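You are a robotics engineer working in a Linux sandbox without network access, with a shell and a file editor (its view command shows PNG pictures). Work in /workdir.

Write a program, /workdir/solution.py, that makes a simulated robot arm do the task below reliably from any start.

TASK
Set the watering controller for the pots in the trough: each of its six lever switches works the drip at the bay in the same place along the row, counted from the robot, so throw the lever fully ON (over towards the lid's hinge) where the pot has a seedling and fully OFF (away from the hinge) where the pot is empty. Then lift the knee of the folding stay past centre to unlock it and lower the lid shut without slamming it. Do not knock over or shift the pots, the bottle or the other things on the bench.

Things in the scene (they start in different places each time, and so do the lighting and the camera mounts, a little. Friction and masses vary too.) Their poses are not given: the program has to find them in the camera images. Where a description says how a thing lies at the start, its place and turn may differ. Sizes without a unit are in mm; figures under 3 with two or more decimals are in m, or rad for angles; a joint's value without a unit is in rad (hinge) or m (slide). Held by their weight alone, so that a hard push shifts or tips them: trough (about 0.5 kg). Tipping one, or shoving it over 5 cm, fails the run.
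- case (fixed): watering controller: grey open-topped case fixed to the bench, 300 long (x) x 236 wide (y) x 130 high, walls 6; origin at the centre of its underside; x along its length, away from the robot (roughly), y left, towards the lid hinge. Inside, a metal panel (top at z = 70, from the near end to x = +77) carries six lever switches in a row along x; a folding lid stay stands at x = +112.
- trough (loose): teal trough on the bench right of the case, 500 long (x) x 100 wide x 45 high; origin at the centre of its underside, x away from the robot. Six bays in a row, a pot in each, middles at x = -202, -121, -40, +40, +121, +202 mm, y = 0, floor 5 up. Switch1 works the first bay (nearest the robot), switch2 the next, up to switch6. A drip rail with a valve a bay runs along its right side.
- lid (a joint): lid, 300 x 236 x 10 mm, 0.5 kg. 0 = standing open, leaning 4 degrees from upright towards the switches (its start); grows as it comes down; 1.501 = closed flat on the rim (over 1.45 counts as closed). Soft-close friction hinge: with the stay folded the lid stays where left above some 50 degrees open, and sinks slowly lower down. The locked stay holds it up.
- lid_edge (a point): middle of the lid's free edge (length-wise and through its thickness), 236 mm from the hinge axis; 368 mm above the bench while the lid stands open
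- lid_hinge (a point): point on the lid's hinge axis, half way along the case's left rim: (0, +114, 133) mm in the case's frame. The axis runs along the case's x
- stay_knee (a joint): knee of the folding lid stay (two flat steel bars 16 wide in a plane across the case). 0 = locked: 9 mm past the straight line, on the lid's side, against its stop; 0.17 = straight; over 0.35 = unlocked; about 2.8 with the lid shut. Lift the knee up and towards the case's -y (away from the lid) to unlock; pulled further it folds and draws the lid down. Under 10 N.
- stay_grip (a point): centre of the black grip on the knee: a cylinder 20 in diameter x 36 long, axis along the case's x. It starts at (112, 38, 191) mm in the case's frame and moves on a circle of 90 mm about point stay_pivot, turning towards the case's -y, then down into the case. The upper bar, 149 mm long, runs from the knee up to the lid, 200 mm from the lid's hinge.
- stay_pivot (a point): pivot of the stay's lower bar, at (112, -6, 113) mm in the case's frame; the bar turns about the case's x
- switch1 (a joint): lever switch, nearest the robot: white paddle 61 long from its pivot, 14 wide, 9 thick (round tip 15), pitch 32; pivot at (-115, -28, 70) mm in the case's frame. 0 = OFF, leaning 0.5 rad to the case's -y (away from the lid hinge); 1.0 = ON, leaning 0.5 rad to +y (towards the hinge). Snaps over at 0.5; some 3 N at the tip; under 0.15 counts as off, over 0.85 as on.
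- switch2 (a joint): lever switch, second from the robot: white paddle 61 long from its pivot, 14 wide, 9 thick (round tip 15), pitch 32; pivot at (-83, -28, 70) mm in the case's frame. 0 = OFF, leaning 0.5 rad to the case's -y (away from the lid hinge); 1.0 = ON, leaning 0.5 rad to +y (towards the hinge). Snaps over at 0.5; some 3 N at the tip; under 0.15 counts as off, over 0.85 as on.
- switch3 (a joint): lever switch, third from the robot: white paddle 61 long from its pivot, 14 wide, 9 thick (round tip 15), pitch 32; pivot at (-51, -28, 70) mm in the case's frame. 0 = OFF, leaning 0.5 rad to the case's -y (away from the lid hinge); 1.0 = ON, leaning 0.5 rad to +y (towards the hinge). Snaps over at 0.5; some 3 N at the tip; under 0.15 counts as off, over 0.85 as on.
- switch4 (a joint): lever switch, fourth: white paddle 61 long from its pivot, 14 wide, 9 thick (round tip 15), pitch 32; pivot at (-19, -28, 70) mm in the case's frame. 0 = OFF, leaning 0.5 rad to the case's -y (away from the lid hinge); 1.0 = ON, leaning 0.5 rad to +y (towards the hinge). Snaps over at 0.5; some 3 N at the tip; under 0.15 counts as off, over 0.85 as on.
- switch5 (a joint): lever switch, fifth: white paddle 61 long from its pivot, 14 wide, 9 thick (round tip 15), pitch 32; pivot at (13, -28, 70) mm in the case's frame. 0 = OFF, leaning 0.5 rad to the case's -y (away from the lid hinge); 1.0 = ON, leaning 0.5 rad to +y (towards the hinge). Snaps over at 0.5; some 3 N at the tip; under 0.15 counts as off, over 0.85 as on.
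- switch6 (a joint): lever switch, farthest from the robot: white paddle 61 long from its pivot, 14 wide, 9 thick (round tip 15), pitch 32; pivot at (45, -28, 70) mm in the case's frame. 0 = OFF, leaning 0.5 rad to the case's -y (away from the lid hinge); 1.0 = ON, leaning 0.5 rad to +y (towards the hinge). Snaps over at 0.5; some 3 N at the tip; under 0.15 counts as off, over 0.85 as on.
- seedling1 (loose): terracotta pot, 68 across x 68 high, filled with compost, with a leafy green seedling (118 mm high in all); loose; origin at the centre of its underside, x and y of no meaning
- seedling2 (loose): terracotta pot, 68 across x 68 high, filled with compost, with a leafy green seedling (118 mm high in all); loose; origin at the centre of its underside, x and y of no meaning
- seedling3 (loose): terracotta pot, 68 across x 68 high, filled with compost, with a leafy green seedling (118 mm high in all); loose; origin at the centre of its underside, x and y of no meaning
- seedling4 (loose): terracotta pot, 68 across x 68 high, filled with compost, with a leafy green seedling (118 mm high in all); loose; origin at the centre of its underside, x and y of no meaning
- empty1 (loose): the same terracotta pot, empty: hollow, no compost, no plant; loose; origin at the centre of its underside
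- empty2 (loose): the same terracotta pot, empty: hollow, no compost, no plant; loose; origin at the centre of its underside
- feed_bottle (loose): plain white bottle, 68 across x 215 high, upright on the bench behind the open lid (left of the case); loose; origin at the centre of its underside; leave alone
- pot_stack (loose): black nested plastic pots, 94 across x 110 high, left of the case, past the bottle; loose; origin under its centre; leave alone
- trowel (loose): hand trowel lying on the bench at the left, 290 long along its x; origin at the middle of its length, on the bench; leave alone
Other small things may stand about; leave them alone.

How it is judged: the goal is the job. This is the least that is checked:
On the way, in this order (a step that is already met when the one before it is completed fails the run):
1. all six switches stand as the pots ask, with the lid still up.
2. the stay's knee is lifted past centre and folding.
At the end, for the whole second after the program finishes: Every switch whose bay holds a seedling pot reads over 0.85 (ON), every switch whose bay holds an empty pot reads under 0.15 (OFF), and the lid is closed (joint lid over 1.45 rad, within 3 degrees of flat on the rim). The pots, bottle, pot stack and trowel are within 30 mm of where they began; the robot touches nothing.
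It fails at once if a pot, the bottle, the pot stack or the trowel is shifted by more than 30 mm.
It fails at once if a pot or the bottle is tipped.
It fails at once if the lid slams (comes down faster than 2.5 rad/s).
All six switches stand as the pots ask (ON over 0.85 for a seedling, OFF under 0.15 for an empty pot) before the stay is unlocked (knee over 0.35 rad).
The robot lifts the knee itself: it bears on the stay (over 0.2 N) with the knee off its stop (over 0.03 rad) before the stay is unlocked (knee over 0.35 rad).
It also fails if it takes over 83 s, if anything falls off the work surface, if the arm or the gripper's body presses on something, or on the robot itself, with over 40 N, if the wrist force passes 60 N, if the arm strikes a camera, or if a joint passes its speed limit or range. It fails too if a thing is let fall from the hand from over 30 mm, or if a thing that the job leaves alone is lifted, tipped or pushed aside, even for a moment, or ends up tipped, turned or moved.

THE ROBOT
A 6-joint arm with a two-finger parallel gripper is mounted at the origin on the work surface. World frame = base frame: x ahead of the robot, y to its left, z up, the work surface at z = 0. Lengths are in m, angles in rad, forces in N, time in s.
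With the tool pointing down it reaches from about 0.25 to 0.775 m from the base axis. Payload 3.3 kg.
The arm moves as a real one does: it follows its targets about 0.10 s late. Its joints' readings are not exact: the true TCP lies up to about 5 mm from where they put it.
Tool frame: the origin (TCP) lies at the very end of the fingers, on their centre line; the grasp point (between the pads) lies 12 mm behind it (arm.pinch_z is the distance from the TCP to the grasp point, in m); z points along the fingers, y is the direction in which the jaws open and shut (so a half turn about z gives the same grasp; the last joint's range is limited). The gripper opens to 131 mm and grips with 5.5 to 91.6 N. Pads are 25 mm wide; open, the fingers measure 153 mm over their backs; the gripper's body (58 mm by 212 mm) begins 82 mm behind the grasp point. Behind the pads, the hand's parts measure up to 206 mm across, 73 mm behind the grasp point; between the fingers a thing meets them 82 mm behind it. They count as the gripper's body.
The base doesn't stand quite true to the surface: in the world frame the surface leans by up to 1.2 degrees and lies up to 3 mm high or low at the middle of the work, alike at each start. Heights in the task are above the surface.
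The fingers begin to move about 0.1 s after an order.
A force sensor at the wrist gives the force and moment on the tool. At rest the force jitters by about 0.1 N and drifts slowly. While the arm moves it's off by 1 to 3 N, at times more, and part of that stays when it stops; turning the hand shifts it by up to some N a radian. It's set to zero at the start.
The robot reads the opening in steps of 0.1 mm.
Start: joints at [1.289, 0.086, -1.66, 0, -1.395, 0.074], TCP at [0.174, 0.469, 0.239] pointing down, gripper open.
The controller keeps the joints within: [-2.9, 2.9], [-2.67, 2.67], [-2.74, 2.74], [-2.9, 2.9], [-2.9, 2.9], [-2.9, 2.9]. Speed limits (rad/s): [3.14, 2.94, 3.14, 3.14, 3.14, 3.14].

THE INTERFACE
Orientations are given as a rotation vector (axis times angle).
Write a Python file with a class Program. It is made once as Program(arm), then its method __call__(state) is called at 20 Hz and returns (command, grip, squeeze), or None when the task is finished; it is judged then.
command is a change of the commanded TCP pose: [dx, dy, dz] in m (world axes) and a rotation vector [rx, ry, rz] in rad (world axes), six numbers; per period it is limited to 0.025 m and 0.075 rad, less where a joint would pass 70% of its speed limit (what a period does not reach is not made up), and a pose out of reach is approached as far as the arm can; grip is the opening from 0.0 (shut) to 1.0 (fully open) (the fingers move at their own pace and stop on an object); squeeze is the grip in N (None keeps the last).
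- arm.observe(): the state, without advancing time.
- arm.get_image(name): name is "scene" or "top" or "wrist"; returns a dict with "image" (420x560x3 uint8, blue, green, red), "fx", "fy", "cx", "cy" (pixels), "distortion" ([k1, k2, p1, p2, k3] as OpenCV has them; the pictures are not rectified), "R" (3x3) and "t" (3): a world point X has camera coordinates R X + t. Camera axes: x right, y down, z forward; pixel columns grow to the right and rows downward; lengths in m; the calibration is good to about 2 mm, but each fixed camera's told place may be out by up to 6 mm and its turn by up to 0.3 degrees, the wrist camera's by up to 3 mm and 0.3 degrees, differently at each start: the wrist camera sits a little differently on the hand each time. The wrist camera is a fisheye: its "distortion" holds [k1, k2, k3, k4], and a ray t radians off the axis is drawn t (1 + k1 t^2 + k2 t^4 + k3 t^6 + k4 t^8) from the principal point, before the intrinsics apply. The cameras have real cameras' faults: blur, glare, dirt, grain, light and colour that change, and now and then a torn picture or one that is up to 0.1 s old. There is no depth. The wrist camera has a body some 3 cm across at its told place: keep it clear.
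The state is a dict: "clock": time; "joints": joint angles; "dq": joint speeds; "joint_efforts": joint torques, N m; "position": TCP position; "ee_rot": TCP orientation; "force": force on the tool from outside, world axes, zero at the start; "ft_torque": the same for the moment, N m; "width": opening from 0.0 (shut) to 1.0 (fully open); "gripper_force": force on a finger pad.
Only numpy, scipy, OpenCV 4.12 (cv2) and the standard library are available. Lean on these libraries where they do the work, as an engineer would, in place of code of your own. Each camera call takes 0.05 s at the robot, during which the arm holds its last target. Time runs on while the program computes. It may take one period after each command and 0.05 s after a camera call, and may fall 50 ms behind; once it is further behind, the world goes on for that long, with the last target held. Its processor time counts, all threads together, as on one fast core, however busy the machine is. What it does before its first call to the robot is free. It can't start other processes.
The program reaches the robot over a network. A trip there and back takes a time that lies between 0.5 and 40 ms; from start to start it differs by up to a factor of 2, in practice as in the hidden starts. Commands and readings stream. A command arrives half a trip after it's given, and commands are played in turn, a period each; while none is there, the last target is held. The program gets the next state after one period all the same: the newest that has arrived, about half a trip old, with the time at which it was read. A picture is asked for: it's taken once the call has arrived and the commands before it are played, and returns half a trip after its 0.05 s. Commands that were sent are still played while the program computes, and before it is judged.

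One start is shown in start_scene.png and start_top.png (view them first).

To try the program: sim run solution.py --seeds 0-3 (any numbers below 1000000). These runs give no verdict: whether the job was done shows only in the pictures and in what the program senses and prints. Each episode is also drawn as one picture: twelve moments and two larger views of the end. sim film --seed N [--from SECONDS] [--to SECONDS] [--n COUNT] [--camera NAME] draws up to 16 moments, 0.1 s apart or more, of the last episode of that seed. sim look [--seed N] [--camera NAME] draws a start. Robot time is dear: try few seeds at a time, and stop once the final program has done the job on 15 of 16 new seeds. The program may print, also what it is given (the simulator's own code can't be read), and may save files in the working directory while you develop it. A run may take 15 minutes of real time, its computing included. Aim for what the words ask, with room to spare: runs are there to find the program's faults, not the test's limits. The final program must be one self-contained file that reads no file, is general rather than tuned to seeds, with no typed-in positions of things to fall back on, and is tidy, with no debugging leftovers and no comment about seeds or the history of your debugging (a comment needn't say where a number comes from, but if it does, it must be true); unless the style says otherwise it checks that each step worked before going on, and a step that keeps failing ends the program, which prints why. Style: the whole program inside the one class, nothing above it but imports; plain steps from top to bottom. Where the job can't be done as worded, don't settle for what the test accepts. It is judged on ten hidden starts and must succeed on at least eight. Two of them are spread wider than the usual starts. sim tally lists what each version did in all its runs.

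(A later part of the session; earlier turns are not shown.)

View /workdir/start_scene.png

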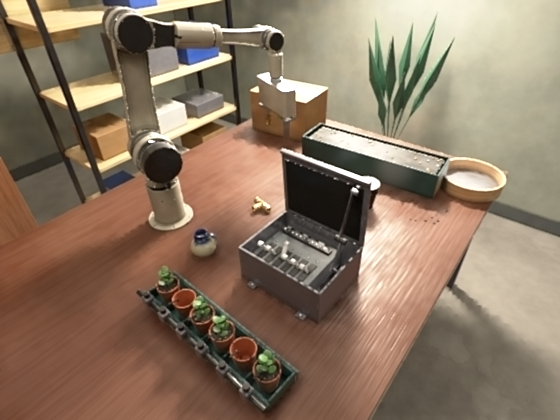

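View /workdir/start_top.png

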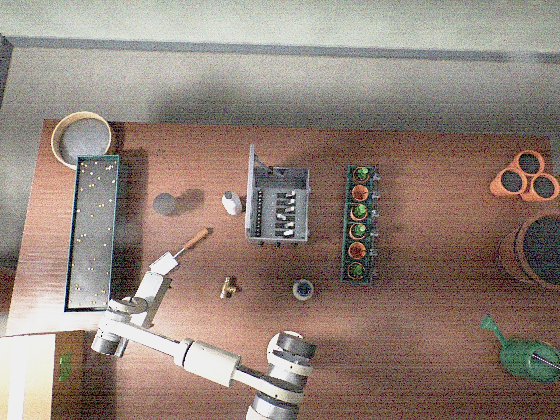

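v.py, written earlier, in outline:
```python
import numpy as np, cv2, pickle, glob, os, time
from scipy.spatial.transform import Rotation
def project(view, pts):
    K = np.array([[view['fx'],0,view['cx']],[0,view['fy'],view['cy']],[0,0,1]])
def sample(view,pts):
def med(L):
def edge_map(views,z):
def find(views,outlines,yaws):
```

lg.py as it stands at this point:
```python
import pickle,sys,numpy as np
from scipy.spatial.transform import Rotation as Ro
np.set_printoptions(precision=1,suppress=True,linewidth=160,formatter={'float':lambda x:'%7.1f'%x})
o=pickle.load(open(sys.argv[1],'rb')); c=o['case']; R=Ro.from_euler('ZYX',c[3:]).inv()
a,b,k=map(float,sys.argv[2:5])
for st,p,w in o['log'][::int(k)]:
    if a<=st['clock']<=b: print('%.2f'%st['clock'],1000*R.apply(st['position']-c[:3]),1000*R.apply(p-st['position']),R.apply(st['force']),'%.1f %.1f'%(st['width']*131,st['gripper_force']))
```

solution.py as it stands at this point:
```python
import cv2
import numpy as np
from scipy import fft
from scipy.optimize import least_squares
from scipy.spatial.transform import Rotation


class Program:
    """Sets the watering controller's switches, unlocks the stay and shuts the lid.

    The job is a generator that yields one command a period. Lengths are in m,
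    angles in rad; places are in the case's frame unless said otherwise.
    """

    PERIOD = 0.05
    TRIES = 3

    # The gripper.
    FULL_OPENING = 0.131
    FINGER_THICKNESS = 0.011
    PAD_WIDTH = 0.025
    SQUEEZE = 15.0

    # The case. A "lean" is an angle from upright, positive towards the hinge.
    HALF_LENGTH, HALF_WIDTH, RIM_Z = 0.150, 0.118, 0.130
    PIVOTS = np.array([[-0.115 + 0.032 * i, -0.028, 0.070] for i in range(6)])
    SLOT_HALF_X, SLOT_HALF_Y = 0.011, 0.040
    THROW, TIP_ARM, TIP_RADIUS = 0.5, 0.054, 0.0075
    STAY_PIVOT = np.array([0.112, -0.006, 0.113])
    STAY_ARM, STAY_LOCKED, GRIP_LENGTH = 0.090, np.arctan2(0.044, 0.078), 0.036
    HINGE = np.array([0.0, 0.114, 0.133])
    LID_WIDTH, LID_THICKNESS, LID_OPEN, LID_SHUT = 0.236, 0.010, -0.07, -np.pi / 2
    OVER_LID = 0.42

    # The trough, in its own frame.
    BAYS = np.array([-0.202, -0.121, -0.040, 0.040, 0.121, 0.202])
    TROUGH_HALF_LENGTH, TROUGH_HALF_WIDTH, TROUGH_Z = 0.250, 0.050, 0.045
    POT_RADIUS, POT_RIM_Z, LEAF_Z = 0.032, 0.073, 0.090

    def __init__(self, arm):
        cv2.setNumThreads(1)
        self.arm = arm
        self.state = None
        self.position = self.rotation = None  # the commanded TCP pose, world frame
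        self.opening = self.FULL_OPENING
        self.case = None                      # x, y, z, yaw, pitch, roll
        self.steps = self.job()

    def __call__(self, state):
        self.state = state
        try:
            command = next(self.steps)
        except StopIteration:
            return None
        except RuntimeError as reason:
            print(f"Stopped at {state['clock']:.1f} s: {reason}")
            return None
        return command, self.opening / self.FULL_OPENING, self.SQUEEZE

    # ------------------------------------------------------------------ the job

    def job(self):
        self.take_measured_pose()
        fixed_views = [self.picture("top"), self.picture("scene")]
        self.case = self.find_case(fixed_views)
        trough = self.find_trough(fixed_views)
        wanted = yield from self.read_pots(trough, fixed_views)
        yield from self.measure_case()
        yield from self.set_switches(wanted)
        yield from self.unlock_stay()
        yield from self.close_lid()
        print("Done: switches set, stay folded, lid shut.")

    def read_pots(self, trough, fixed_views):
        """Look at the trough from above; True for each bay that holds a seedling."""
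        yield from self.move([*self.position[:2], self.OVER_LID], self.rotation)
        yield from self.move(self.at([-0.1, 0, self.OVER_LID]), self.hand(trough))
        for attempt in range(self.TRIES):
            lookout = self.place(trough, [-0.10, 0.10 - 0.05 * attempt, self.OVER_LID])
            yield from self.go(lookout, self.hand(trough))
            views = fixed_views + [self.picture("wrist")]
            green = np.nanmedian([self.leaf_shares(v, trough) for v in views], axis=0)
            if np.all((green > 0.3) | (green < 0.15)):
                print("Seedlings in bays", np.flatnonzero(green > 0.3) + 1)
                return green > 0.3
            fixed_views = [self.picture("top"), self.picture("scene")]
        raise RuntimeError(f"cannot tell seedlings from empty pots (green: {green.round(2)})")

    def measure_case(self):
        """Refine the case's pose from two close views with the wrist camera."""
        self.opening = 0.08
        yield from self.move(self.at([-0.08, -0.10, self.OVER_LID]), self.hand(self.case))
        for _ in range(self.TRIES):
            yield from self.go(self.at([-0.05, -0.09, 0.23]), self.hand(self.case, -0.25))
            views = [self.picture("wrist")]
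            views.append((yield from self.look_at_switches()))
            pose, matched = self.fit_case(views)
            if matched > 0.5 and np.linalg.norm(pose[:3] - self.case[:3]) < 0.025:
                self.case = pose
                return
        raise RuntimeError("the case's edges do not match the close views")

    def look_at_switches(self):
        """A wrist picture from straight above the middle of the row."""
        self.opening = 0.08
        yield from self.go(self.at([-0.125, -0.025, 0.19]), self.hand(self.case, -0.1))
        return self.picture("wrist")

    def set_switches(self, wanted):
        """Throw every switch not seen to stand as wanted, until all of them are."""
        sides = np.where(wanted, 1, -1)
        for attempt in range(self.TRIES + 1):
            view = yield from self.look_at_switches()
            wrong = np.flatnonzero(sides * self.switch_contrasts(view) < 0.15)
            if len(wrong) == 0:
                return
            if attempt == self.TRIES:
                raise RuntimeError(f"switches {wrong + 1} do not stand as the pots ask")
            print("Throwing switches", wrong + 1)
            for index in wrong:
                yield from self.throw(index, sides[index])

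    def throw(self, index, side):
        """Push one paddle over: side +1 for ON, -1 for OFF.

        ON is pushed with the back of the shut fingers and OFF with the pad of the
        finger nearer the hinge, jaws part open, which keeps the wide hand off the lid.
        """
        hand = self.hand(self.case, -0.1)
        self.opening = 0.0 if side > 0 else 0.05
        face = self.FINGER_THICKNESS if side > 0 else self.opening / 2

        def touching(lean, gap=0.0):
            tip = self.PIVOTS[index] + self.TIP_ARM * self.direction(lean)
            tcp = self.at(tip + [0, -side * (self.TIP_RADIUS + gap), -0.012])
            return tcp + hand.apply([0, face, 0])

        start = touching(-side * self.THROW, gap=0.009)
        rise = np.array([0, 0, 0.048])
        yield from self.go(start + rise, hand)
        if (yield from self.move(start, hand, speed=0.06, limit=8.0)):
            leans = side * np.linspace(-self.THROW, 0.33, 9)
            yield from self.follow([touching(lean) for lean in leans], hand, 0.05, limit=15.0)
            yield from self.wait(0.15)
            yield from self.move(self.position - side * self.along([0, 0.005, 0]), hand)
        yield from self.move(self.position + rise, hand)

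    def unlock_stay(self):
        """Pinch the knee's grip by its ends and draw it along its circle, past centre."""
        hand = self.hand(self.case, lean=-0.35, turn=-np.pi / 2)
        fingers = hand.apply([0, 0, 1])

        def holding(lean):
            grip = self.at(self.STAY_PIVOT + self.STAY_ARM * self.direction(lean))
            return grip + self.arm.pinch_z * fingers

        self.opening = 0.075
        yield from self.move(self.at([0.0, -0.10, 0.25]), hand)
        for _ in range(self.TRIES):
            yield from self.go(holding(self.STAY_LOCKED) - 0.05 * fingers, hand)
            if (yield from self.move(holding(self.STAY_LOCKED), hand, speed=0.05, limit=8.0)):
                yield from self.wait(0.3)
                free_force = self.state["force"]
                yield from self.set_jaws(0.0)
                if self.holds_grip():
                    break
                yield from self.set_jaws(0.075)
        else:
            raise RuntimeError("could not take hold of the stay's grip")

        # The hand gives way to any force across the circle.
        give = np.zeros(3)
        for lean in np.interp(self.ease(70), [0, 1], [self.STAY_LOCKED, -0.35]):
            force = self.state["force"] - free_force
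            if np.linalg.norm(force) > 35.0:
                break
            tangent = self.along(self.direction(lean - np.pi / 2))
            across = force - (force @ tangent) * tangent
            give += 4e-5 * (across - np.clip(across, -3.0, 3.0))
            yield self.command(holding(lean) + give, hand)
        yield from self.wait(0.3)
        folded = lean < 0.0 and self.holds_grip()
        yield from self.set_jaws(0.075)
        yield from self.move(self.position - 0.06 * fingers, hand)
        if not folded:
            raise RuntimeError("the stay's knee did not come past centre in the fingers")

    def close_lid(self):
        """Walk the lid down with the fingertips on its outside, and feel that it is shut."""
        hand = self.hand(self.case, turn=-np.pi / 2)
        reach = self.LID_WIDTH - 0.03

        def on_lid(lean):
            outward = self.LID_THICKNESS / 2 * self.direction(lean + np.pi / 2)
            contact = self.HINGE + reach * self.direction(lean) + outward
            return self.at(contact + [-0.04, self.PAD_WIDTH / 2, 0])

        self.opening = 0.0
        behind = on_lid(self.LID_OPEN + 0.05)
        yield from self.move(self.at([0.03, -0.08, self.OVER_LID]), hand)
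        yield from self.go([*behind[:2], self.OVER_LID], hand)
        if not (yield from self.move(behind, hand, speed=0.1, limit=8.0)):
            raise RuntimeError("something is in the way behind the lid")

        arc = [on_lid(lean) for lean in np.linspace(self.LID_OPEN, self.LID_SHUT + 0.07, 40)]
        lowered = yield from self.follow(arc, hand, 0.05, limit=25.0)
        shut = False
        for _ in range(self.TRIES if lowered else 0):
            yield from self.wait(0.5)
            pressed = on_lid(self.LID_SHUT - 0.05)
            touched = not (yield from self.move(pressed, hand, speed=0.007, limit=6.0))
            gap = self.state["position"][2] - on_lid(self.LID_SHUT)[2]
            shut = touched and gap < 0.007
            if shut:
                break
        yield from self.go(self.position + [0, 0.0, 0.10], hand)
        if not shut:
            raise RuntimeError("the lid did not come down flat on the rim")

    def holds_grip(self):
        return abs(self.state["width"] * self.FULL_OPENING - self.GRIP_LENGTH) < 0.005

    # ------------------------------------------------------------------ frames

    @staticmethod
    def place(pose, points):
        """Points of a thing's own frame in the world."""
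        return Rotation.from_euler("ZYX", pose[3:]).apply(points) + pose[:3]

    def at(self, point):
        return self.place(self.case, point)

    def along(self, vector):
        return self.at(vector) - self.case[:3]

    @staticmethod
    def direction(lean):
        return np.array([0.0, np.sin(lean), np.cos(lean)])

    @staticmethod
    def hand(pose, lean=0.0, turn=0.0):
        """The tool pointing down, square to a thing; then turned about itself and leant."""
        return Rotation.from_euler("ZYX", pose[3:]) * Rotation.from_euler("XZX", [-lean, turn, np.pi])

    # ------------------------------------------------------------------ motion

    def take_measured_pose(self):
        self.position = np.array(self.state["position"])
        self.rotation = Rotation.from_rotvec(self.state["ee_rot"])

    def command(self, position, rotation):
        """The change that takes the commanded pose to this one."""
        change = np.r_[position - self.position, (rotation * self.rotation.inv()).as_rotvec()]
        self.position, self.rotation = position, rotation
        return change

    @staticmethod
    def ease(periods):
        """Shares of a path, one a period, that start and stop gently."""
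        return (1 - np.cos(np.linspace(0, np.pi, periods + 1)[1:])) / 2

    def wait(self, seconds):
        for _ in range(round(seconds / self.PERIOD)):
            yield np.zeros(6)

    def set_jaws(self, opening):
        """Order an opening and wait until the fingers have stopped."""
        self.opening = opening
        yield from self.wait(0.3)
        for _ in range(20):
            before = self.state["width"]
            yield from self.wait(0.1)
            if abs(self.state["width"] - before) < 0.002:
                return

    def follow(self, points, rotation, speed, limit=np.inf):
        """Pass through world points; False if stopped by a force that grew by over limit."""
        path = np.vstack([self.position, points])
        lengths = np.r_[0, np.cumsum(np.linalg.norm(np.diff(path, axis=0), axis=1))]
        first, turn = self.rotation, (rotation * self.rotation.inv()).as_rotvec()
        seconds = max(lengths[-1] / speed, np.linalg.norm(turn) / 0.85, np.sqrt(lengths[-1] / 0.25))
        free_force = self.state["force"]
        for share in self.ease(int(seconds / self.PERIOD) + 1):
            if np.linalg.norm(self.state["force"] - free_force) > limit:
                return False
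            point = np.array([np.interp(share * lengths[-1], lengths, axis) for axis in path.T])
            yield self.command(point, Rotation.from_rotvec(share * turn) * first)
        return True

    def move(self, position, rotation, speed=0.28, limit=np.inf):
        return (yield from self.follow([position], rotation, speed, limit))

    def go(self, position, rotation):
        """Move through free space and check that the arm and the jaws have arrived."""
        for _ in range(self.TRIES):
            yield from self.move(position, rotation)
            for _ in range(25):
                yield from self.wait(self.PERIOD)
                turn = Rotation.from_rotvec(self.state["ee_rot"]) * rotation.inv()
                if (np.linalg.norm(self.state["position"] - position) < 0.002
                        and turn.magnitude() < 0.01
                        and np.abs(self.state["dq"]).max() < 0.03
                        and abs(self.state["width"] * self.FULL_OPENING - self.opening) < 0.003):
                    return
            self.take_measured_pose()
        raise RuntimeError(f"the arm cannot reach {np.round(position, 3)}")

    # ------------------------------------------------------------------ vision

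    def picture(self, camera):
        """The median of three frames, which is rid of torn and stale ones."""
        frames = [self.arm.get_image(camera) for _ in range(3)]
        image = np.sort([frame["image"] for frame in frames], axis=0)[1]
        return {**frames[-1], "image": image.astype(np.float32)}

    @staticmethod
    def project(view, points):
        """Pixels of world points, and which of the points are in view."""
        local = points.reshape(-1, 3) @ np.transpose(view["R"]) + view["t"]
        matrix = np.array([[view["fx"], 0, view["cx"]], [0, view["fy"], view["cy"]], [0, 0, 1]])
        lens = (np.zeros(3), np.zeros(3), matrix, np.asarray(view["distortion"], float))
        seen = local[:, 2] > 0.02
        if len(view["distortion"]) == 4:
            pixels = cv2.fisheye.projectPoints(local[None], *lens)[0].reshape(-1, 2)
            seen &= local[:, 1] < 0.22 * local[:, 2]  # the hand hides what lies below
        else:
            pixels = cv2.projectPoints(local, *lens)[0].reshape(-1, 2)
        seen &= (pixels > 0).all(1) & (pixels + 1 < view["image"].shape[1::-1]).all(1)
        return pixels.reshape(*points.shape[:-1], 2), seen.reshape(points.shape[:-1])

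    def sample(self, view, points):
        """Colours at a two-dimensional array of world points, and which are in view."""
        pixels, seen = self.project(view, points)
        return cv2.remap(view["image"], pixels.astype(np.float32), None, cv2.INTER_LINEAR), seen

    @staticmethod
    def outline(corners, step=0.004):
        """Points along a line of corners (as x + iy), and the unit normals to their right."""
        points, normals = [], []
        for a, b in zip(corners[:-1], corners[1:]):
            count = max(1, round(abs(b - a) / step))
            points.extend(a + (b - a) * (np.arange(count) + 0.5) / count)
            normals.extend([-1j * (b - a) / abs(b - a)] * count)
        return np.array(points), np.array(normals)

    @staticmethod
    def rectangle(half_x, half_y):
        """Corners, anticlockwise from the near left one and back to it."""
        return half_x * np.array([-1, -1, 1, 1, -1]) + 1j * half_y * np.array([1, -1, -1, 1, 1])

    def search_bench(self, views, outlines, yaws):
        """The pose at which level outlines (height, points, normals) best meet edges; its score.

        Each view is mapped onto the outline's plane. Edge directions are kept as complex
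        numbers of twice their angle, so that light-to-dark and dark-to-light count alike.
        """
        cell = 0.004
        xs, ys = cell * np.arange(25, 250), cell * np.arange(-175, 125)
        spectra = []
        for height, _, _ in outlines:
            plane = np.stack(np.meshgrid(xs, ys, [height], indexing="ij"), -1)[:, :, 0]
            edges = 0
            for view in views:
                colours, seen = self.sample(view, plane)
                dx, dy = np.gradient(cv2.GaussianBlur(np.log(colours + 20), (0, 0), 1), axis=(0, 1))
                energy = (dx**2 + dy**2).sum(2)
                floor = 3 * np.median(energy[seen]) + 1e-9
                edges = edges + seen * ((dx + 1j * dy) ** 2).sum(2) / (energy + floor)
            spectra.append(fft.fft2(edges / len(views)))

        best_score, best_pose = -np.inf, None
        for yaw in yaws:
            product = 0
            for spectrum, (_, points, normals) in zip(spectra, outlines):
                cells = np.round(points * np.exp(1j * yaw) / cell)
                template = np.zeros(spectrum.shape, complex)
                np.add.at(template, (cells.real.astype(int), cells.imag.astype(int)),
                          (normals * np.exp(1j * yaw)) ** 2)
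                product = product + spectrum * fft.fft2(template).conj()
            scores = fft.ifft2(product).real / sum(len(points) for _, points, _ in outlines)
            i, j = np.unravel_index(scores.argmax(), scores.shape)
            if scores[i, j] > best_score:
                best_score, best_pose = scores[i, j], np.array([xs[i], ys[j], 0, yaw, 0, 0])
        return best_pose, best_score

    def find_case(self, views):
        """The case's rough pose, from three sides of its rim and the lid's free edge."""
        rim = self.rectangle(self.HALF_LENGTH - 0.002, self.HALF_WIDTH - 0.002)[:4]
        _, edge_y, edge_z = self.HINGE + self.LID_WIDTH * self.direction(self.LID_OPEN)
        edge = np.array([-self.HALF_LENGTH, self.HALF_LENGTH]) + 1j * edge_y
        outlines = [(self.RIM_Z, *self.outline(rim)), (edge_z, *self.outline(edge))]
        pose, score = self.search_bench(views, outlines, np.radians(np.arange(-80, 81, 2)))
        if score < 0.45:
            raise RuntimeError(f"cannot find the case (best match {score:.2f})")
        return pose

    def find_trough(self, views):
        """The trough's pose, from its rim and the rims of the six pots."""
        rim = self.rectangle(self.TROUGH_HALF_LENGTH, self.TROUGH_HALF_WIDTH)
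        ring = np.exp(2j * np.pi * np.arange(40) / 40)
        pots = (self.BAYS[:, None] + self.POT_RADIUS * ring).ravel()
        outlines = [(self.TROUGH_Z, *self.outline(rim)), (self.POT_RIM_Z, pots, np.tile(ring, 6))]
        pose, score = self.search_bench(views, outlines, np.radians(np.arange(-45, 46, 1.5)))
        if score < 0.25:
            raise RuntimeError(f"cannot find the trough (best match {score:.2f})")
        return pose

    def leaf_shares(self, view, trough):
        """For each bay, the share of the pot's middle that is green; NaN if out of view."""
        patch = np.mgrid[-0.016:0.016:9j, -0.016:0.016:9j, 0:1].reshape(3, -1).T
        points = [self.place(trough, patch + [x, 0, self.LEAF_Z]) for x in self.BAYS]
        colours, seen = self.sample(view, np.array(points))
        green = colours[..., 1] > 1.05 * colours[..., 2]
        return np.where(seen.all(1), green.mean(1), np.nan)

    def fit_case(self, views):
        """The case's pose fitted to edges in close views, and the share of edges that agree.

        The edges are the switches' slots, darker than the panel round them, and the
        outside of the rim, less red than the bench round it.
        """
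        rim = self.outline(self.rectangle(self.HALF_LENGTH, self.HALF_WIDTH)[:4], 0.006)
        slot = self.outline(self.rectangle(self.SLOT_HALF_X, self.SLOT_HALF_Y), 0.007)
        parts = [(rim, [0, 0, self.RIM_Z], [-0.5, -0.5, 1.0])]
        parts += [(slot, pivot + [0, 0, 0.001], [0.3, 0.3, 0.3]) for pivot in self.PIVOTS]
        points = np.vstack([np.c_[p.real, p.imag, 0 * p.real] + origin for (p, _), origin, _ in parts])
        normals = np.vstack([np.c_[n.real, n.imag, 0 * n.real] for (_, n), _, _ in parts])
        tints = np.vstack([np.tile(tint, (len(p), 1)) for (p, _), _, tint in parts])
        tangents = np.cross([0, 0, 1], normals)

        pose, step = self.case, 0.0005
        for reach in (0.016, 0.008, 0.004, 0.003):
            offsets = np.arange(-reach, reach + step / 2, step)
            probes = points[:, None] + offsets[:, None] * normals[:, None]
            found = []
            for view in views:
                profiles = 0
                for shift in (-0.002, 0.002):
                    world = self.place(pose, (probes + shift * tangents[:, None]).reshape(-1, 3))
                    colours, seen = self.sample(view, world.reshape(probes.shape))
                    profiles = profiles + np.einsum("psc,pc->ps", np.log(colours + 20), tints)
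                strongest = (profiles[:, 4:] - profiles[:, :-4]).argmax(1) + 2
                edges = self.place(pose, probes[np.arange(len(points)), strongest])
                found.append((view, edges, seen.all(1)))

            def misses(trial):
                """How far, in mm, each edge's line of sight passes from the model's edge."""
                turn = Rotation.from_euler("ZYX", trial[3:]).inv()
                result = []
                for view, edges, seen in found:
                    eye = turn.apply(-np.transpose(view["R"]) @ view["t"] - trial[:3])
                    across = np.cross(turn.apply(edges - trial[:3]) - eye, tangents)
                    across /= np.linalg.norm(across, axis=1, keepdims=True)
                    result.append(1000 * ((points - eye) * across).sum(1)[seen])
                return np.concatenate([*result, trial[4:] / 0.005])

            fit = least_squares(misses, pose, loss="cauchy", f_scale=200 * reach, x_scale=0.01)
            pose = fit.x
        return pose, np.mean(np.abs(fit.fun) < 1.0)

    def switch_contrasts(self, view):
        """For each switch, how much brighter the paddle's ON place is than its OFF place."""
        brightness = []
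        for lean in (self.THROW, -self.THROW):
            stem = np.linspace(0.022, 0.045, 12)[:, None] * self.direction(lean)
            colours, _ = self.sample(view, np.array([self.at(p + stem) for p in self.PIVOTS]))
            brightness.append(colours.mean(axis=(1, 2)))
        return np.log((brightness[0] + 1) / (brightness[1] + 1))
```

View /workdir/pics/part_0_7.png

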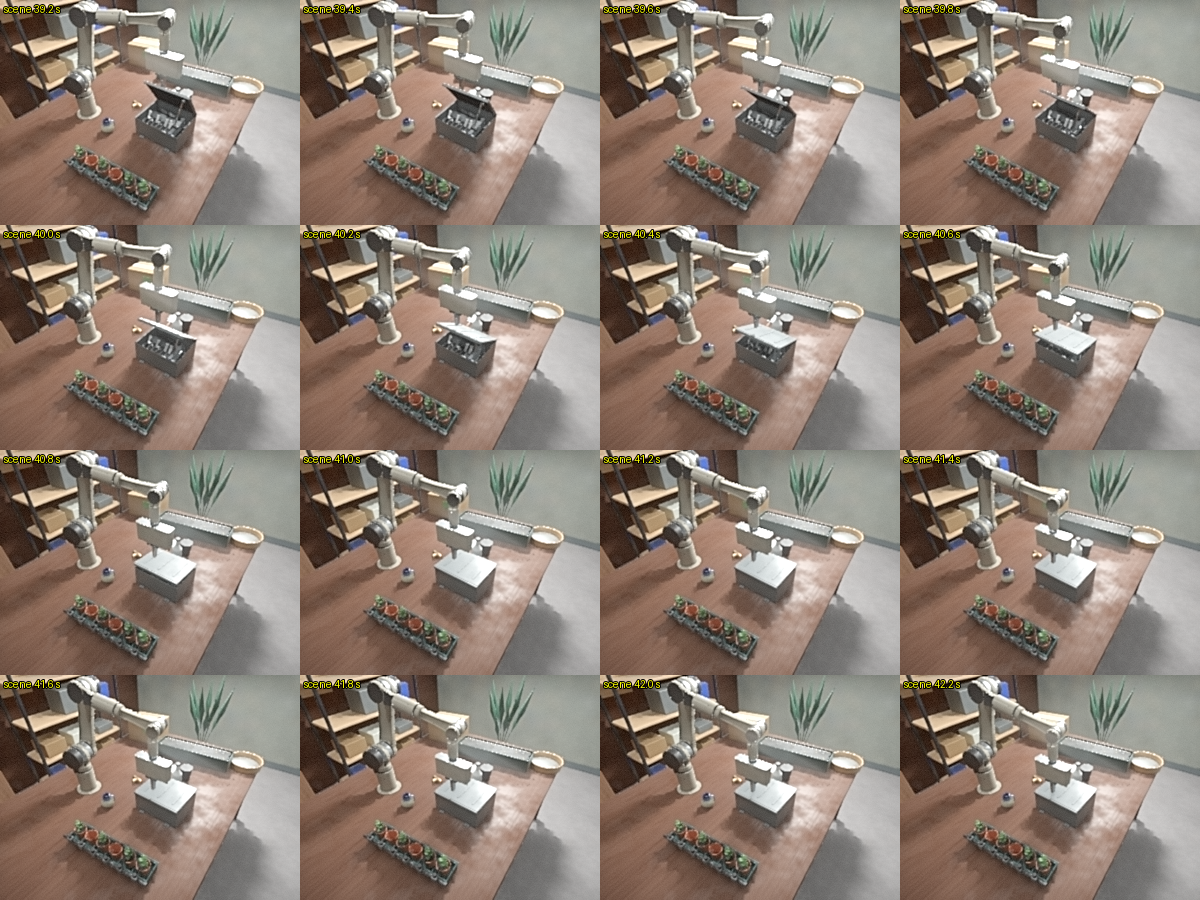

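```bash
cd /workdir; python3 - <<'E'
s=open('solution.py').read()
a=s.index('    def switch_contrasts')
s=s[:a]+'''    def silhouette(self, view, points):
        """The share of each pixel that a convex solid with these corners covers."""
        pixels, _ = self.project(view, self.at(points))
        mask = np.zeros(view["image"].shape[:2], np.uint8)
        hull = cv2.convexHull(np.round(16 * pixels).astype(np.int32))
        return cv2.fillConvexPoly(mask, hull, 1, shift=4)

    def switch_lean(self, view, pivot):
        """A paddle's lean: that at which a drawing of panel, slot and paddle fits best."""
        leans = np.linspace(-0.55, 0.55, 23)
        paddles = []
        for lean in leans:
            ring = np.array([self.direction(a) for a in np.arange(12) * np.pi / 6])
            side = np.vstack([0.004 * ring, self.TIP_ARM * self.direction(lean) + 0.007 * ring])
            corners = np.vstack([side - [0.0065, 0, 0], side + [0.0065, 0, 0]])
            paddles.append(self.silhouette(view, pivot + corners))
        corners = self.rectangle(self.SLOT_HALF_X, self.SLOT_HALF_Y)
        slot = self.silhouette(view, pivot + np.c_[corners.real, corners.imag, np.zeros(5)])

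        swept = np.any(paddles, axis=0)
        brightness = np.log(view["image"][swept].mean(1) + 20)
        slot, errors = slot[swept], []
        for paddle in paddles:
            paddle = paddle[swept]
            drawing = np.c_[paddle, slot * (1 - paddle), (1 - slot) * (1 - paddle)].astype(float)
            shades = np.linalg.lstsq(drawing, brightness, rcond=None)[0]
            error = np.sum((drawing @ shades - brightness) ** 2)
            errors.append(error if shades[0] > shades[1] else np.inf)
        return leans[np.argmin(errors)]
'''
s=s.replace('"""The share of each pixel that a convex solid with these corners covers."""','"""A mask of the pixels covered by the convex solid with these corners."""')
s=s.replace('''    def look_at_switches(self):
        """A wrist picture from straight above the middle of the row."""
        self.opening = 0.08
        yield from self.go(self.at([-0.125, -0.025, 0.19]), self.hand(self.case, -0.1))
''','''    def look_at_switches(self, shift=0.0):
        """A wrist picture from straight above the row; shift moves any glare along it."""
        self.opening = 0.08
        yield from self.go(self.at([shift - 0.125, -0.025, 0.19]), self.hand(self.case, -0.1))
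''')
s=s.replace('''            view = yield from self.look_at_switches()
            wrong = np.flatnonzero(sides * self.switch_contrasts(view) < 0.15)
''','''            view = yield from self.look_at_switches(shift=(0.0, 0.0, 0.02, -0.02)[attempt])
            leans = np.array([self.switch_lean(view, pivot) for pivot in self.PIVOTS])
            wrong = np.flatnonzero(sides * leans < self.THROW - 0.12)
''')
s=s.replace("self.throw(index, sides[index])","self.throw(index, sides[index], leans[index])")
s=s.replace('''    def throw(self, index, side):
        """Push one paddle over: side +1 for ON, -1 for OFF.''','''    def throw(self, index, side, seen_lean):
        """Push one paddle over from where it was seen: side +1 for ON, -1 for OFF.''')
s=s.replace('''        start = touching(-side * self.THROW, gap=0.009)
''','''        first = np.clip(side * seen_lean, -self.THROW, 0.1)
        leans = side * np.linspace(first, 0.33, 9)
        start = touching(leans[0], gap=0.010)
''')
s=s.replace('''speed=0.06, limit=8.0)):
            leans = side * np.linspace(-self.THROW, 0.33, 9)
            yield from self.follow([touching(lean) for lean in leans], hand, 0.05, limit=15.0)''','''speed=0.045, limit=8.0)):
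            yield from self.follow([touching(lean) for lean in leans], hand, 0.035, limit=20.0)''')
open('solution.py','w').write(s)
w=open('wrap.txt').read()
w=w.replace('''    def switch_contrasts(s,v):
        r=super().switch_contrasts(v); print('t %.1f contrasts'%s.state['clock'],r.round(2)); return r
''','''    def switch_lean(s,v,p):
        r=super().switch_lean(v,p); print('%.2f'%r,end=' ' if p[0]<0.04 else ' t %.1f\\n'%s.state['clock']); return r
''')
open('wrap.txt','w').write(w)
E
cat > t.py <<'E'
import pickle,glob,os,time,numpy as np
from solution import Program
from v import med
np.set_printoptions(precision=4,suppress=True,linewidth=160)
P=Program(None)
for f in sorted(glob.glob('d/b_*')):
    o=pickle.load(open(f,'rb')); V=[med(o[n]) for n in ('top','scene')]
    P.case=P.find_case(V)
    W=[med(w) for w in o['w']]
    P.case=c=P.fit_case(W[:2])[0]
    for w in W[:2]: t=time.time(); print(np.array([P.switch_lean(w,p) for p in P.PIVOTS]),time.time()-t)
    for d in ([.012,0,0,0],[0,.012,0,0],[-.01,-.01,.005,.03],[.032,0,0,0],[0,.04,0,0]):
        P.case=c+np.r_[d,0,0]; q,m=P.fit_case(W[:2]); print('   ',d,1000*(q-c)[:3].round(4),round(m,2))
o=pickle.load(open('d/r_0.0208_0.5740.pkl','rb')); P.case=o['case']
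for t,c,v in o['pics'][-3:]:
    v['image']=v['image'].astype(np.float32); print(np.array([P.switch_lean(v,p) for p in P.PIVOTS]))
# kinematics
from scipy.optimize import least_squares
from scipy.spatial.transform import Rotation as Ro
Q=np.array([l[0]['joints'] for l in o['log']])[::5]; X=np.array([l[0]['position'] for l in o['log']])[::5]; Rs=Ro.from_rotvec([l[0]['ee_rot'] for l in o['log']][::5])
import itertools
best=None
for sg in itertools.product((1,-1),repeat=5):
    R=[];r=Ro.identity(len(Q))
    for ax,q,s in zip('zyyzyz',Q.T,(1,)+sg): r=r*Ro.from_euler(ax,(s*q)[:,None]); R.append(r.as_matrix())
    A=np.concatenate(R,axis=2).reshape(-1,18); x=np.linalg.lstsq(A,X.ravel(),rcond=1e-6)[0]; e=np.abs(A@x-X.ravel()).max()
    if best is None or e<best[0]: best=(e,sg,x.reshape(6,3),(r.inv()*Rs).as_rotvec()[[0,-1]])
print(best); print(Q.min(0),Q.max(0))
E
python3 t.py
```

```text
[-0.55  0.55  0.   -0.5   0.5  -0.5 ] 0.10158801078796387
[-0.5   0.55  0.   -0.5   0.5  -0.45] 0.09924650192260742
    [0.012, 0, 0, 0] [-0.  -0.   0.1] 0.83
    [0, 0.012, 0, 0] [0. 0. 0.] 0.86
    [-0.01, -0.01, 0.005, 0.03] [-0. -0. -0.] 0.84
    [0.032, 0, 0, 0] [33.  -0.2  0.4] 0.67
    [0, 0.04, 0, 0] [ 0.6 31.  -0.2] 0.55
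[-0.2   0.55 -0.5  -0.5  -0.5  -0.5 ] 0.08952713012695312
[-0.5   0.55 -0.5  -0.5  -0.5  -0.5 ] 0.1128377914428711
    [0.012, 0, 0, 0] [-0.   0.1  0. ] 0.72
    [0, 0.012, 0, 0] [-0.  0. -0.] 0.71
    [-0.01, -0.01, 0.005, 0.03] [ 0. -0.  0.] 0.68
    [0.032, 0, 0, 0] [27.7 13.8 -1.9] 0.59
    [0, 0.04, 0, 0] [-8.2 15.5 37.2] 0.45
[-0.55 -0.5  -0.5  -0.5  -0.5  -0.5 ] 0.09788227081298828
[-0.5 -0.5 -0.5 -0.5 -0.5 -0.5] 0.10984325408935547
    [0.012, 0, 0, 0] [-0.1  0.  -0. ] 0.86
    [0, 0.012, 0, 0] [-0.  0.  0.] 0.86
    [-0.01, -0.01, 0.005, 0.03] [-0.  0. -0.] 0.85
    [0.032, 0, 0, 0] [32.   8.4  0.8] 0.69
    [0, 0.04, 0, 0] [-7.9 30.7 -1.4] 0.62
[-0.55 -0.5   0.5  -0.5   0.45 -0.5 ] 0.0943288803100586
[-0.5  -0.5   0.15 -0.5   0.55 -0.5 ] 0.10220789909362793
    [0.012, 0, 0, 0] [-0.1 -0.  -0. ] 0.77
    [0, 0.012, 0, 0] [-0.1  0.  -0. ] 0.76
    [-0.01, -0.01, 0.005, 0.03] [-0.1 -0.  -0.1] 0.76
    [0.032, 0, 0, 0] [31.7  2.6 -0.2] 0.62
    [0, 0.04, 0, 0] [-3.  32.  -0.9] 0.52
[-0.45  0.55  0.   -0.5   0.5  -0.45]
[-0.5   0.5   0.   -0.55  0.5  -0.45]
[ 0.5  -0.55  0.5  -0.55  0.5   0.5 ]
(np.float64(7.494005416219807e-16), (1, -1, 1, -1, -1), array([[-0.    ,  0.0045,  0.279 ],
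       [ 0.    ,  0.0045,  0.3918],
       [ 0.    ,  0.0045,  0.2361],
       [-0.    , -0.0252,  0.2361],
       [-0.    , -0.0252,  0.1742],
       [-0.    ,  0.    ,  0.1742]]), array([[-0.    ,  0.    , -2.9936],
       [-0.    ,  0.    ,  0.4337]]))
[-0.376  -0.0428 -1.9219 -0.002  -1.862  -0.4536] [ 1.289   0.6276 -0.8635  0.3552 -1.0988  2.1211]
```

```bash
cd /workdir; python3 - <<'E'
s=open('solution.py').read()
a=s.index('    def unlock_stay'); b=s.index('    def close_lid')
s=s[:a]+'''    def unlock_stay(self):
        """Pinch the knee's grip by its ends and draw it along its circle, past centre."""
        lean = self.STAY_LOCKED
        self.opening = 0.075
        yield from self.move(self.at([0.0, -0.10, 0.25]), self.at_knee(lean)[1])
        for _ in range(self.TRIES):
            yield from self.go(*self.at_knee(lean, back=0.05))
            if (yield from self.move(*self.at_knee(lean), speed=0.045, limit=8.0)):
                lean = yield from self.draw_knee(lean)
            yield from self.set_jaws(0.075)
            yield from self.move(*self.at_knee(lean, back=0.05))
            if lean < 0.0:
                return
        raise RuntimeError("could not draw the stay's knee past centre")

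    def at_knee(self, lean, back=0.0):
        """The TCP pose that holds the grip with the lower bar at this lean.

        The hand leans clear of the upper bar, and straightens as that bar folds away.
        """
        tilt = np.interp(lean, [self.STAY_FOLDED, self.STAY_LOCKED], [-0.12, -0.35])
        hand = self.hand(self.case, tilt, turn=-np.pi / 2)
        grip = self.at(self.STAY_PIVOT + self.STAY_ARM * self.direction(lean))
        return grip + hand.apply([0, 0, self.arm.pinch_z - back]), hand

    def draw_knee(self, first):
        """Grip and pull, giving way to force across the circle; the last lean reached."""
        yield from self.wait(0.3)
        free_force = self.state["force"]
        yield from self.set_jaws(0.0)
        reached, give = first, np.zeros(3)
        for lean in first + (self.STAY_FOLDED - first) * self.ease(80):
            force = self.state["force"] - free_force
            held = abs(self.state["width"] * self.FULL_OPENING - self.GRIP_LENGTH) < 0.005
            if not held or np.linalg.norm(force) > 35.0:
                break
            tangent = self.along(self.direction(lean - np.pi / 2))
            across = force - (force @ tangent) * tangent
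            give += 4e-5 * (across - np.clip(across, -3.0, 3.0))
            position, hand = self.at_knee(lean)
            yield self.command(position + give, hand)
            reached = lean
        yield from self.wait(0.2)
        return reached

'''+s[b:]
a=s.index('    def holds_grip'); b=s.index('    # ------------------------------------------------------------------ frames')
s=s[:a]+s[b:]
s=s.replace('''    STAY_ARM, STAY_LOCKED, GRIP_LENGTH = 0.090, np.arctan2(0.044, 0.078), 0.036
''','''    STAY_ARM, GRIP_LENGTH = 0.090, 0.036
    STAY_LOCKED, STAY_FOLDED = np.arctan2(0.044, 0.078), -0.35
''')
s=s.replace("OVER_LID = 0.42","OVER_LID = 0.41")
s=s.replace("[-0.04, self.PAD_WIDTH / 2, 0]","[-0.08, self.PAD_WIDTH / 2, 0]").replace("self.at([0.03, -0.08, self.OVER_LID])","self.at([-0.08, -0.06, self.OVER_LID])")
s=s.replace('''        """Refine the case's pose from two close views with the wrist camera."""
        self.opening = 0.08
        yield from self.move(self.at([-0.08, -0.10, self.OVER_LID]), self.hand(self.case))
        for _ in range(self.TRIES):
''','''        """Refine the case's pose with the wrist camera: from above, then from close by."""
        self.opening = 0.08
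        for _ in range(self.TRIES):
            yield from self.go(self.at([-0.08, -0.08, self.OVER_LID]), self.hand(self.case))
            self.case = self.find_case([self.picture("wrist")])
''').replace("self.case[:3]) < 0.025","self.case[:3]) < 0.016").replace("matched > 0.5","matched > 0.45")
s=s.replace("[0, 0.0, 0.10]","[0, 0, 0.10]")
open('solution.py','w').write(s)
E
cat solution.py wrap.txt > dev.py; sim run dev.py --seeds 0-3
```

```text
seed 0: ran (52.48 s, 0.93 s of it while the program computed)
  peaks (forces smoothed over 0.04 s; joint_speed as a share of its limit): {'wrist_N': 16.59, 'joint_speed': 0.67}
  printed:
    search [ 0.6   -0.012 -0.803] 0.83
    search [ 0.46  -0.34   0.052] 0.48
    Seedlings in bays [1 4 5 6]
    search [ 0.604 -0.012 -0.768] 0.89
    fit [ 0.6014 -0.0072  0.003  -0.7682 -0.0008  0.0066] 0.7 moved [-3.  5.  3.]
    -0.45 -0.50 0.50 -0.55 0.55 -0.55 t 10.7
    Throwing switches [1 3 4 6]
    0.55 -0.50 -0.50 0.55 0.55 0.50 t 28.7
    guard t 50.2 limit 6 [-80.1 -78.7 143.2]
    Done: switches set, stay folded, lid shut.
    file d/r_0.0556_0.5686.pkl
seed 1: ran (58.33 s, 0.92 s of it while the program computed)
  peaks (forces smoothed over 0.04 s; joint_speed as a share of its limit): {'wrist_N': 21.07, 'joint_speed': 0.33}
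  printed:
    search [0.568 0.052 0.035] 0.76
    search [ 0.528 -0.208 -0.026] 0.58
    Seedlings in bays [1 3 4 6]
    search [0.572 0.048 0.035] 0.87
    fit [0.5772 0.0507 0.0023 0.0396 0.0096 0.0007] 0.71 moved [5. 3. 2.]
    -0.50 0.55 -0.55 -0.50 0.55 -0.30 t 9.2
    Throwing switches [1 2 3 4 5 6]
    guard t 16.1 limit 20 [-82.8 -24.  104.8]
    guard t 27.6 limit 20 [ 13.3 -25.5 105.6]
    0.50 0.55 0.55 0.55 0.55 0.10 t 33.4
    Throwing switches [2 5 6]
    guard t 36.4 limit 20 [-82.8 -23.9 104.7]
    guard t 39.9 limit 20 [ 13.2 -25.5 105.6]
    0.55 0.55 0.55 0.55 0.50 0.15 t 45.0
    Throwing switches [2 5 6]
    guard t 48.1 limit 20 [-82.8 -23.9 104.7]
    guard t 51.5 limit 20 [ 13.2 -25.5 105.6]
    0.50 0.55 0.55 0.50 0.50 0.10 t 56.8
    Stopped at 56.8 s: switches [2 5 6] do not stand as the pots ask
    file d/r_0.0790_0.5617.pkl
seed 2: ran (50.93 s, 1.13 s of it while the program computed)
  peaks (forces smoothed over 0.04 s; joint_speed as a share of its limit): {'wrist_N': 14.96, 'joint_speed': 0.32}
  printed:
    search [ 0.532  0.08  -0.209] 0.8
    search [ 0.5   -0.216 -0.131] 0.47
    Seedlings in bays [1 2 4 6]
    search [ 0.532  0.08  -0.209] 0.86
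    fit [ 0.5269  0.0818  0.0013 -0.1903  0.0034 -0.0021] 0.81 moved [-5.  2.  1.]
    -0.50 -0.55 -0.55 -0.55 -0.55 -0.45 t 9.4
    Throwing switches [1 2 4 6]
    0.50 0.50 -0.55 0.50 -0.55 0.50 t 27.4
    guard t 48.7 limit 6 [-79.9 -78.8 144.1]
    Done: switches set, stay folded, lid shut.
    file d/r_0.0846_0.5684.pkl
seed 3: ran (47.43 s, 0.97 s of it while the program computed)
  peaks (forces smoothed over 0.04 s; joint_speed as a share of its limit): {'wrist_N': 16.6, 'joint_speed': 0.37}
  printed:
    search [0.564 0.152 0.489] 0.8
    search [ 0.496 -0.24  -0.105] 0.5
    Seedlings in bays [2 3 4 6]
    search [0.564 0.16  0.454] 0.87
    fit [0.567  0.1642 0.0022 0.4615 0.0096 0.0018] 0.75 moved [3. 4. 2.]
    -0.50 -0.50 0.50 -0.55 -0.50 -0.45 t 9.5
    Throwing switches [2 4 6]
    -0.50 0.50 0.50 0.50 -0.50 0.50 t 23.6
    guard t 45.2 limit 6 [-79.8 -78.8 142.2]
    Done: switches set, stay folded, lid shut.
    file d/r_0.0285_0.5522.pkl
seed 0 drawn, picture: /workdir/pics/film_16_0.png
seed 1 drawn, picture: /workdir/pics/film_16_1.png
seed 2 drawn, picture: /workdir/pics/film_16_2.png
seed 3 drawn, picture: /workdir/pics/film_16_3.png
4 run
```

```bash
cd /workdir; python3 lg.py d/r_0.0790_0.5617.pkl 11 16.8 2 | awk 'NR<12 || NR>38'; python3 lg.py d/r_0.0790_0.5617.pkl 15.6 16.5 1;  python3 -c "
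import cv2,numpy as np,pickle
o=pickle.load(open('d/r_0.0790_0.5617.pkl','rb'))
cv2.imwrite('m.png',np.hstack([cv2.resize(v['image'][60:280,190:370],None,fx=3.5,fy=3.5) for t,c,v in o['pics'][-4:-1]]))"
```

View /workdir/m.png

```text
11.03 [ -115.2   -82.2   116.8] [    0.2    -0.1    -8.7] [   -1.5    -0.2     0.0] 0.5 0.0
11.12 [ -115.2   -82.1   111.4] [    0.2    -0.2    -6.2] [   -0.9     0.2    -0.6] 0.5 0.0
11.22 [ -115.1   -82.1   107.4] [    0.1    -0.3    -3.1] [   -1.1     0.2    -0.2] 0.5 0.0
11.32 [ -115.1   -82.0   105.2] [    0.1     0.2    -0.9] [   -0.9     0.2    -0.4] 0.5 0.0
11.43 [ -115.0   -82.0   104.6] [   -0.0     1.8    -0.4] [   -0.7     0.0    -0.2] 0.5 0.0
11.53 [ -114.9   -82.0   104.6] [   -0.1     4.3    -0.3] [   -0.8    -0.3    -0.1] 0.5 0.0
11.62 [ -115.2   -81.3   104.2] [    0.2     7.0     0.1] [   -1.1    -0.7    -0.2] 0.5 0.0
11.72 [ -115.5   -78.4   103.5] [    0.5     8.0     1.7] [   -1.3    -1.0     0.0] 0.5 0.0
11.82 [ -115.7   -74.0   103.0] [    0.7     8.0     4.2] [   -1.0     0.1    -0.3] 0.5 0.0
11.93 [ -115.1   -69.6   104.4] [    0.1     8.5     4.4] [   -5.0    -5.3     3.4] 0.5 2.7
12.03 [ -114.1   -65.1   107.0] [   -0.9     9.1     3.0] [   -3.0    -4.4     1.0] 0.5 1.8
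14.82 [  -82.6    -9.6   133.4] [   -0.6     0.2   -13.3] [   -0.7    -0.3     0.1] 50.0 0.0
14.93 [  -82.9    -9.8   125.8] [   -0.2     0.4   -11.9] [   -1.2    -0.3    -0.2] 50.0 0.0
15.03 [  -83.0   -10.0   118.8] [   -0.1     0.5   -10.1] [   -0.9    -1.1    -0.1] 50.0 0.0
15.12 [  -83.1    -9.6   112.7] [    0.0     0.1    -7.7] [   -1.3    -0.4    -0.1] 50.0 0.0
15.22 [  -83.1    -9.5   107.9] [    0.1    -0.0    -4.8] [   -1.0    -0.0    -0.8] 50.0 0.0
15.32 [  -83.1    -9.4   104.7] [    0.1    -0.2    -1.8] [   -0.8    -0.0    -0.9] 50.0 0.0
15.43 [  -83.0    -9.3   103.4] [    0.0    -1.4    -0.5] [   -0.8    -0.2    -0.1] 50.0 0.0
15.53 [  -82.9    -9.3   103.3] [   -0.1    -3.4    -0.4] [   -1.0     0.1    -0.1] 50.0 0.0
15.62 [  -82.9    -9.5   103.3] [   -0.1    -6.2    -0.4] [   -1.1     0.3    -0.4] 50.0 0.0
15.72 [  -82.9   -11.7   103.3] [   -0.1    -7.8    -0.4] [   -1.1     0.3    -0.5] 50.0 0.0
15.82 [  -82.8   -15.4   103.3] [   -0.2    -8.1     1.6] [   -1.0     0.6    -0.5] 50.0 0.0
15.93 [  -82.7   -19.8   103.2] [   -0.3    -8.4     3.4] [   -0.8     0.4    -0.1] 50.0 0.0
16.02 [  -82.9   -22.3   103.9] [   -0.1   -10.9     4.1] [    0.1     9.9     8.7] 50.1 5.0
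16.12 [  -82.8   -25.9   105.6] [   -0.2    -7.3     2.4] [   -2.0     8.9     9.9] 50.1 5.1
16.23 [  -83.0   -29.7   106.0] [   -0.0    -2.2     2.1] [   -1.0     5.3     6.1] 50.1 3.1
16.32 [  -83.1   -30.4   106.0] [    0.1     2.2     2.1] [   -0.3     4.9     5.3] 50.1 2.5
16.43 [  -83.1   -30.1   106.0] [    0.0     1.9     7.7] [   -0.6     2.5     1.3] 50.1 1.4
16.52 [  -83.9   -29.5   106.2] [    0.7     1.3    21.6] [    0.1     1.8    -2.4] 50.0 0.8
16.62 [  -86.4   -29.0   113.0] [    3.0     0.8    31.0] [   -1.3     1.6    -2.7] 50.0 0.7
16.73 [  -85.0   -29.0   129.9] [    1.6     0.8    24.7] [   -0.8     1.2    -0.4] 50.0 0.0
15.62 [  -82.9    -9.5   103.3] [   -0.1    -6.2    -0.4] [   -1.1     0.3    -0.4] 50.0 0.0
15.68 [  -82.9   -10.3   103.3] [   -0.1    -7.2    -0.4] [   -1.3     0.5    -0.2] 50.0 0.0
15.72 [  -82.9   -11.7   103.3] [   -0.1    -7.8    -0.4] [   -1.1     0.3    -0.5] 50.0 0.0
15.78 [  -82.8   -13.4   103.3] [   -0.2    -8.0     0.6] [   -0.9     0.6    -1.1] 50.0 0.0
15.82 [  -82.8   -15.4   103.3] [   -0.2    -8.1     1.6] [   -1.0     0.6    -0.5] 50.0 0.0
15.88 [  -82.7   -17.6   103.2] [   -0.3    -8.2     2.6] [   -1.4    -0.2    -0.3] 50.0 0.0
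15.93 [  -82.7   -19.8   103.2] [   -0.3    -8.4     3.4] [   -0.8     0.4    -0.1] 50.0 0.0
15.97 [  -82.8   -21.4   103.3] [   -0.2    -9.2     4.1] [    0.4     9.9    11.5] 50.1 6.1
16.02 [  -82.9   -22.3   103.9] [   -0.1   -10.9     4.1] [    0.1     9.9     8.7] 50.1 5.0
16.07 [  -82.8   -24.0   104.8] [   -0.2    -9.3     3.3] [   -1.1    12.8    15.4] 50.1 7.5
16.12 [  -82.8   -25.9   105.6] [   -0.2    -7.3     2.4] [   -2.0     8.9     9.9] 50.1 5.1
16.18 [  -82.8   -28.3   106.0] [   -0.2    -5.0     2.1] [   -1.2     7.0     7.7] 50.1 3.8
16.23 [  -83.0   -29.7   106.0] [   -0.0    -2.2     2.1] [   -1.0     5.3     6.1] 50.1 3.1
16.27 [  -83.1   -30.3   106.0] [    0.1     0.9     2.1] [   -0.4     5.2     5.6] 50.1 2.8
16.32 [  -83.1   -30.4   106.0] [    0.1     2.2     2.1] [   -0.3     4.9     5.3] 50.1 2.5
16.38 [  -83.1   -30.4   106.0] [    0.1     2.2     3.5] [   -0.5     4.5     5.7] 50.1 2.6
16.43 [  -83.1   -30.1   106.0] [    0.0     1.9     7.7] [   -0.6     2.5     1.3] 50.1 1.4
16.48 [  -83.2   -29.7   106.0] [    0.1     1.5    14.1] [   -0.4     1.9    -1.2] 50.0 0.7
```

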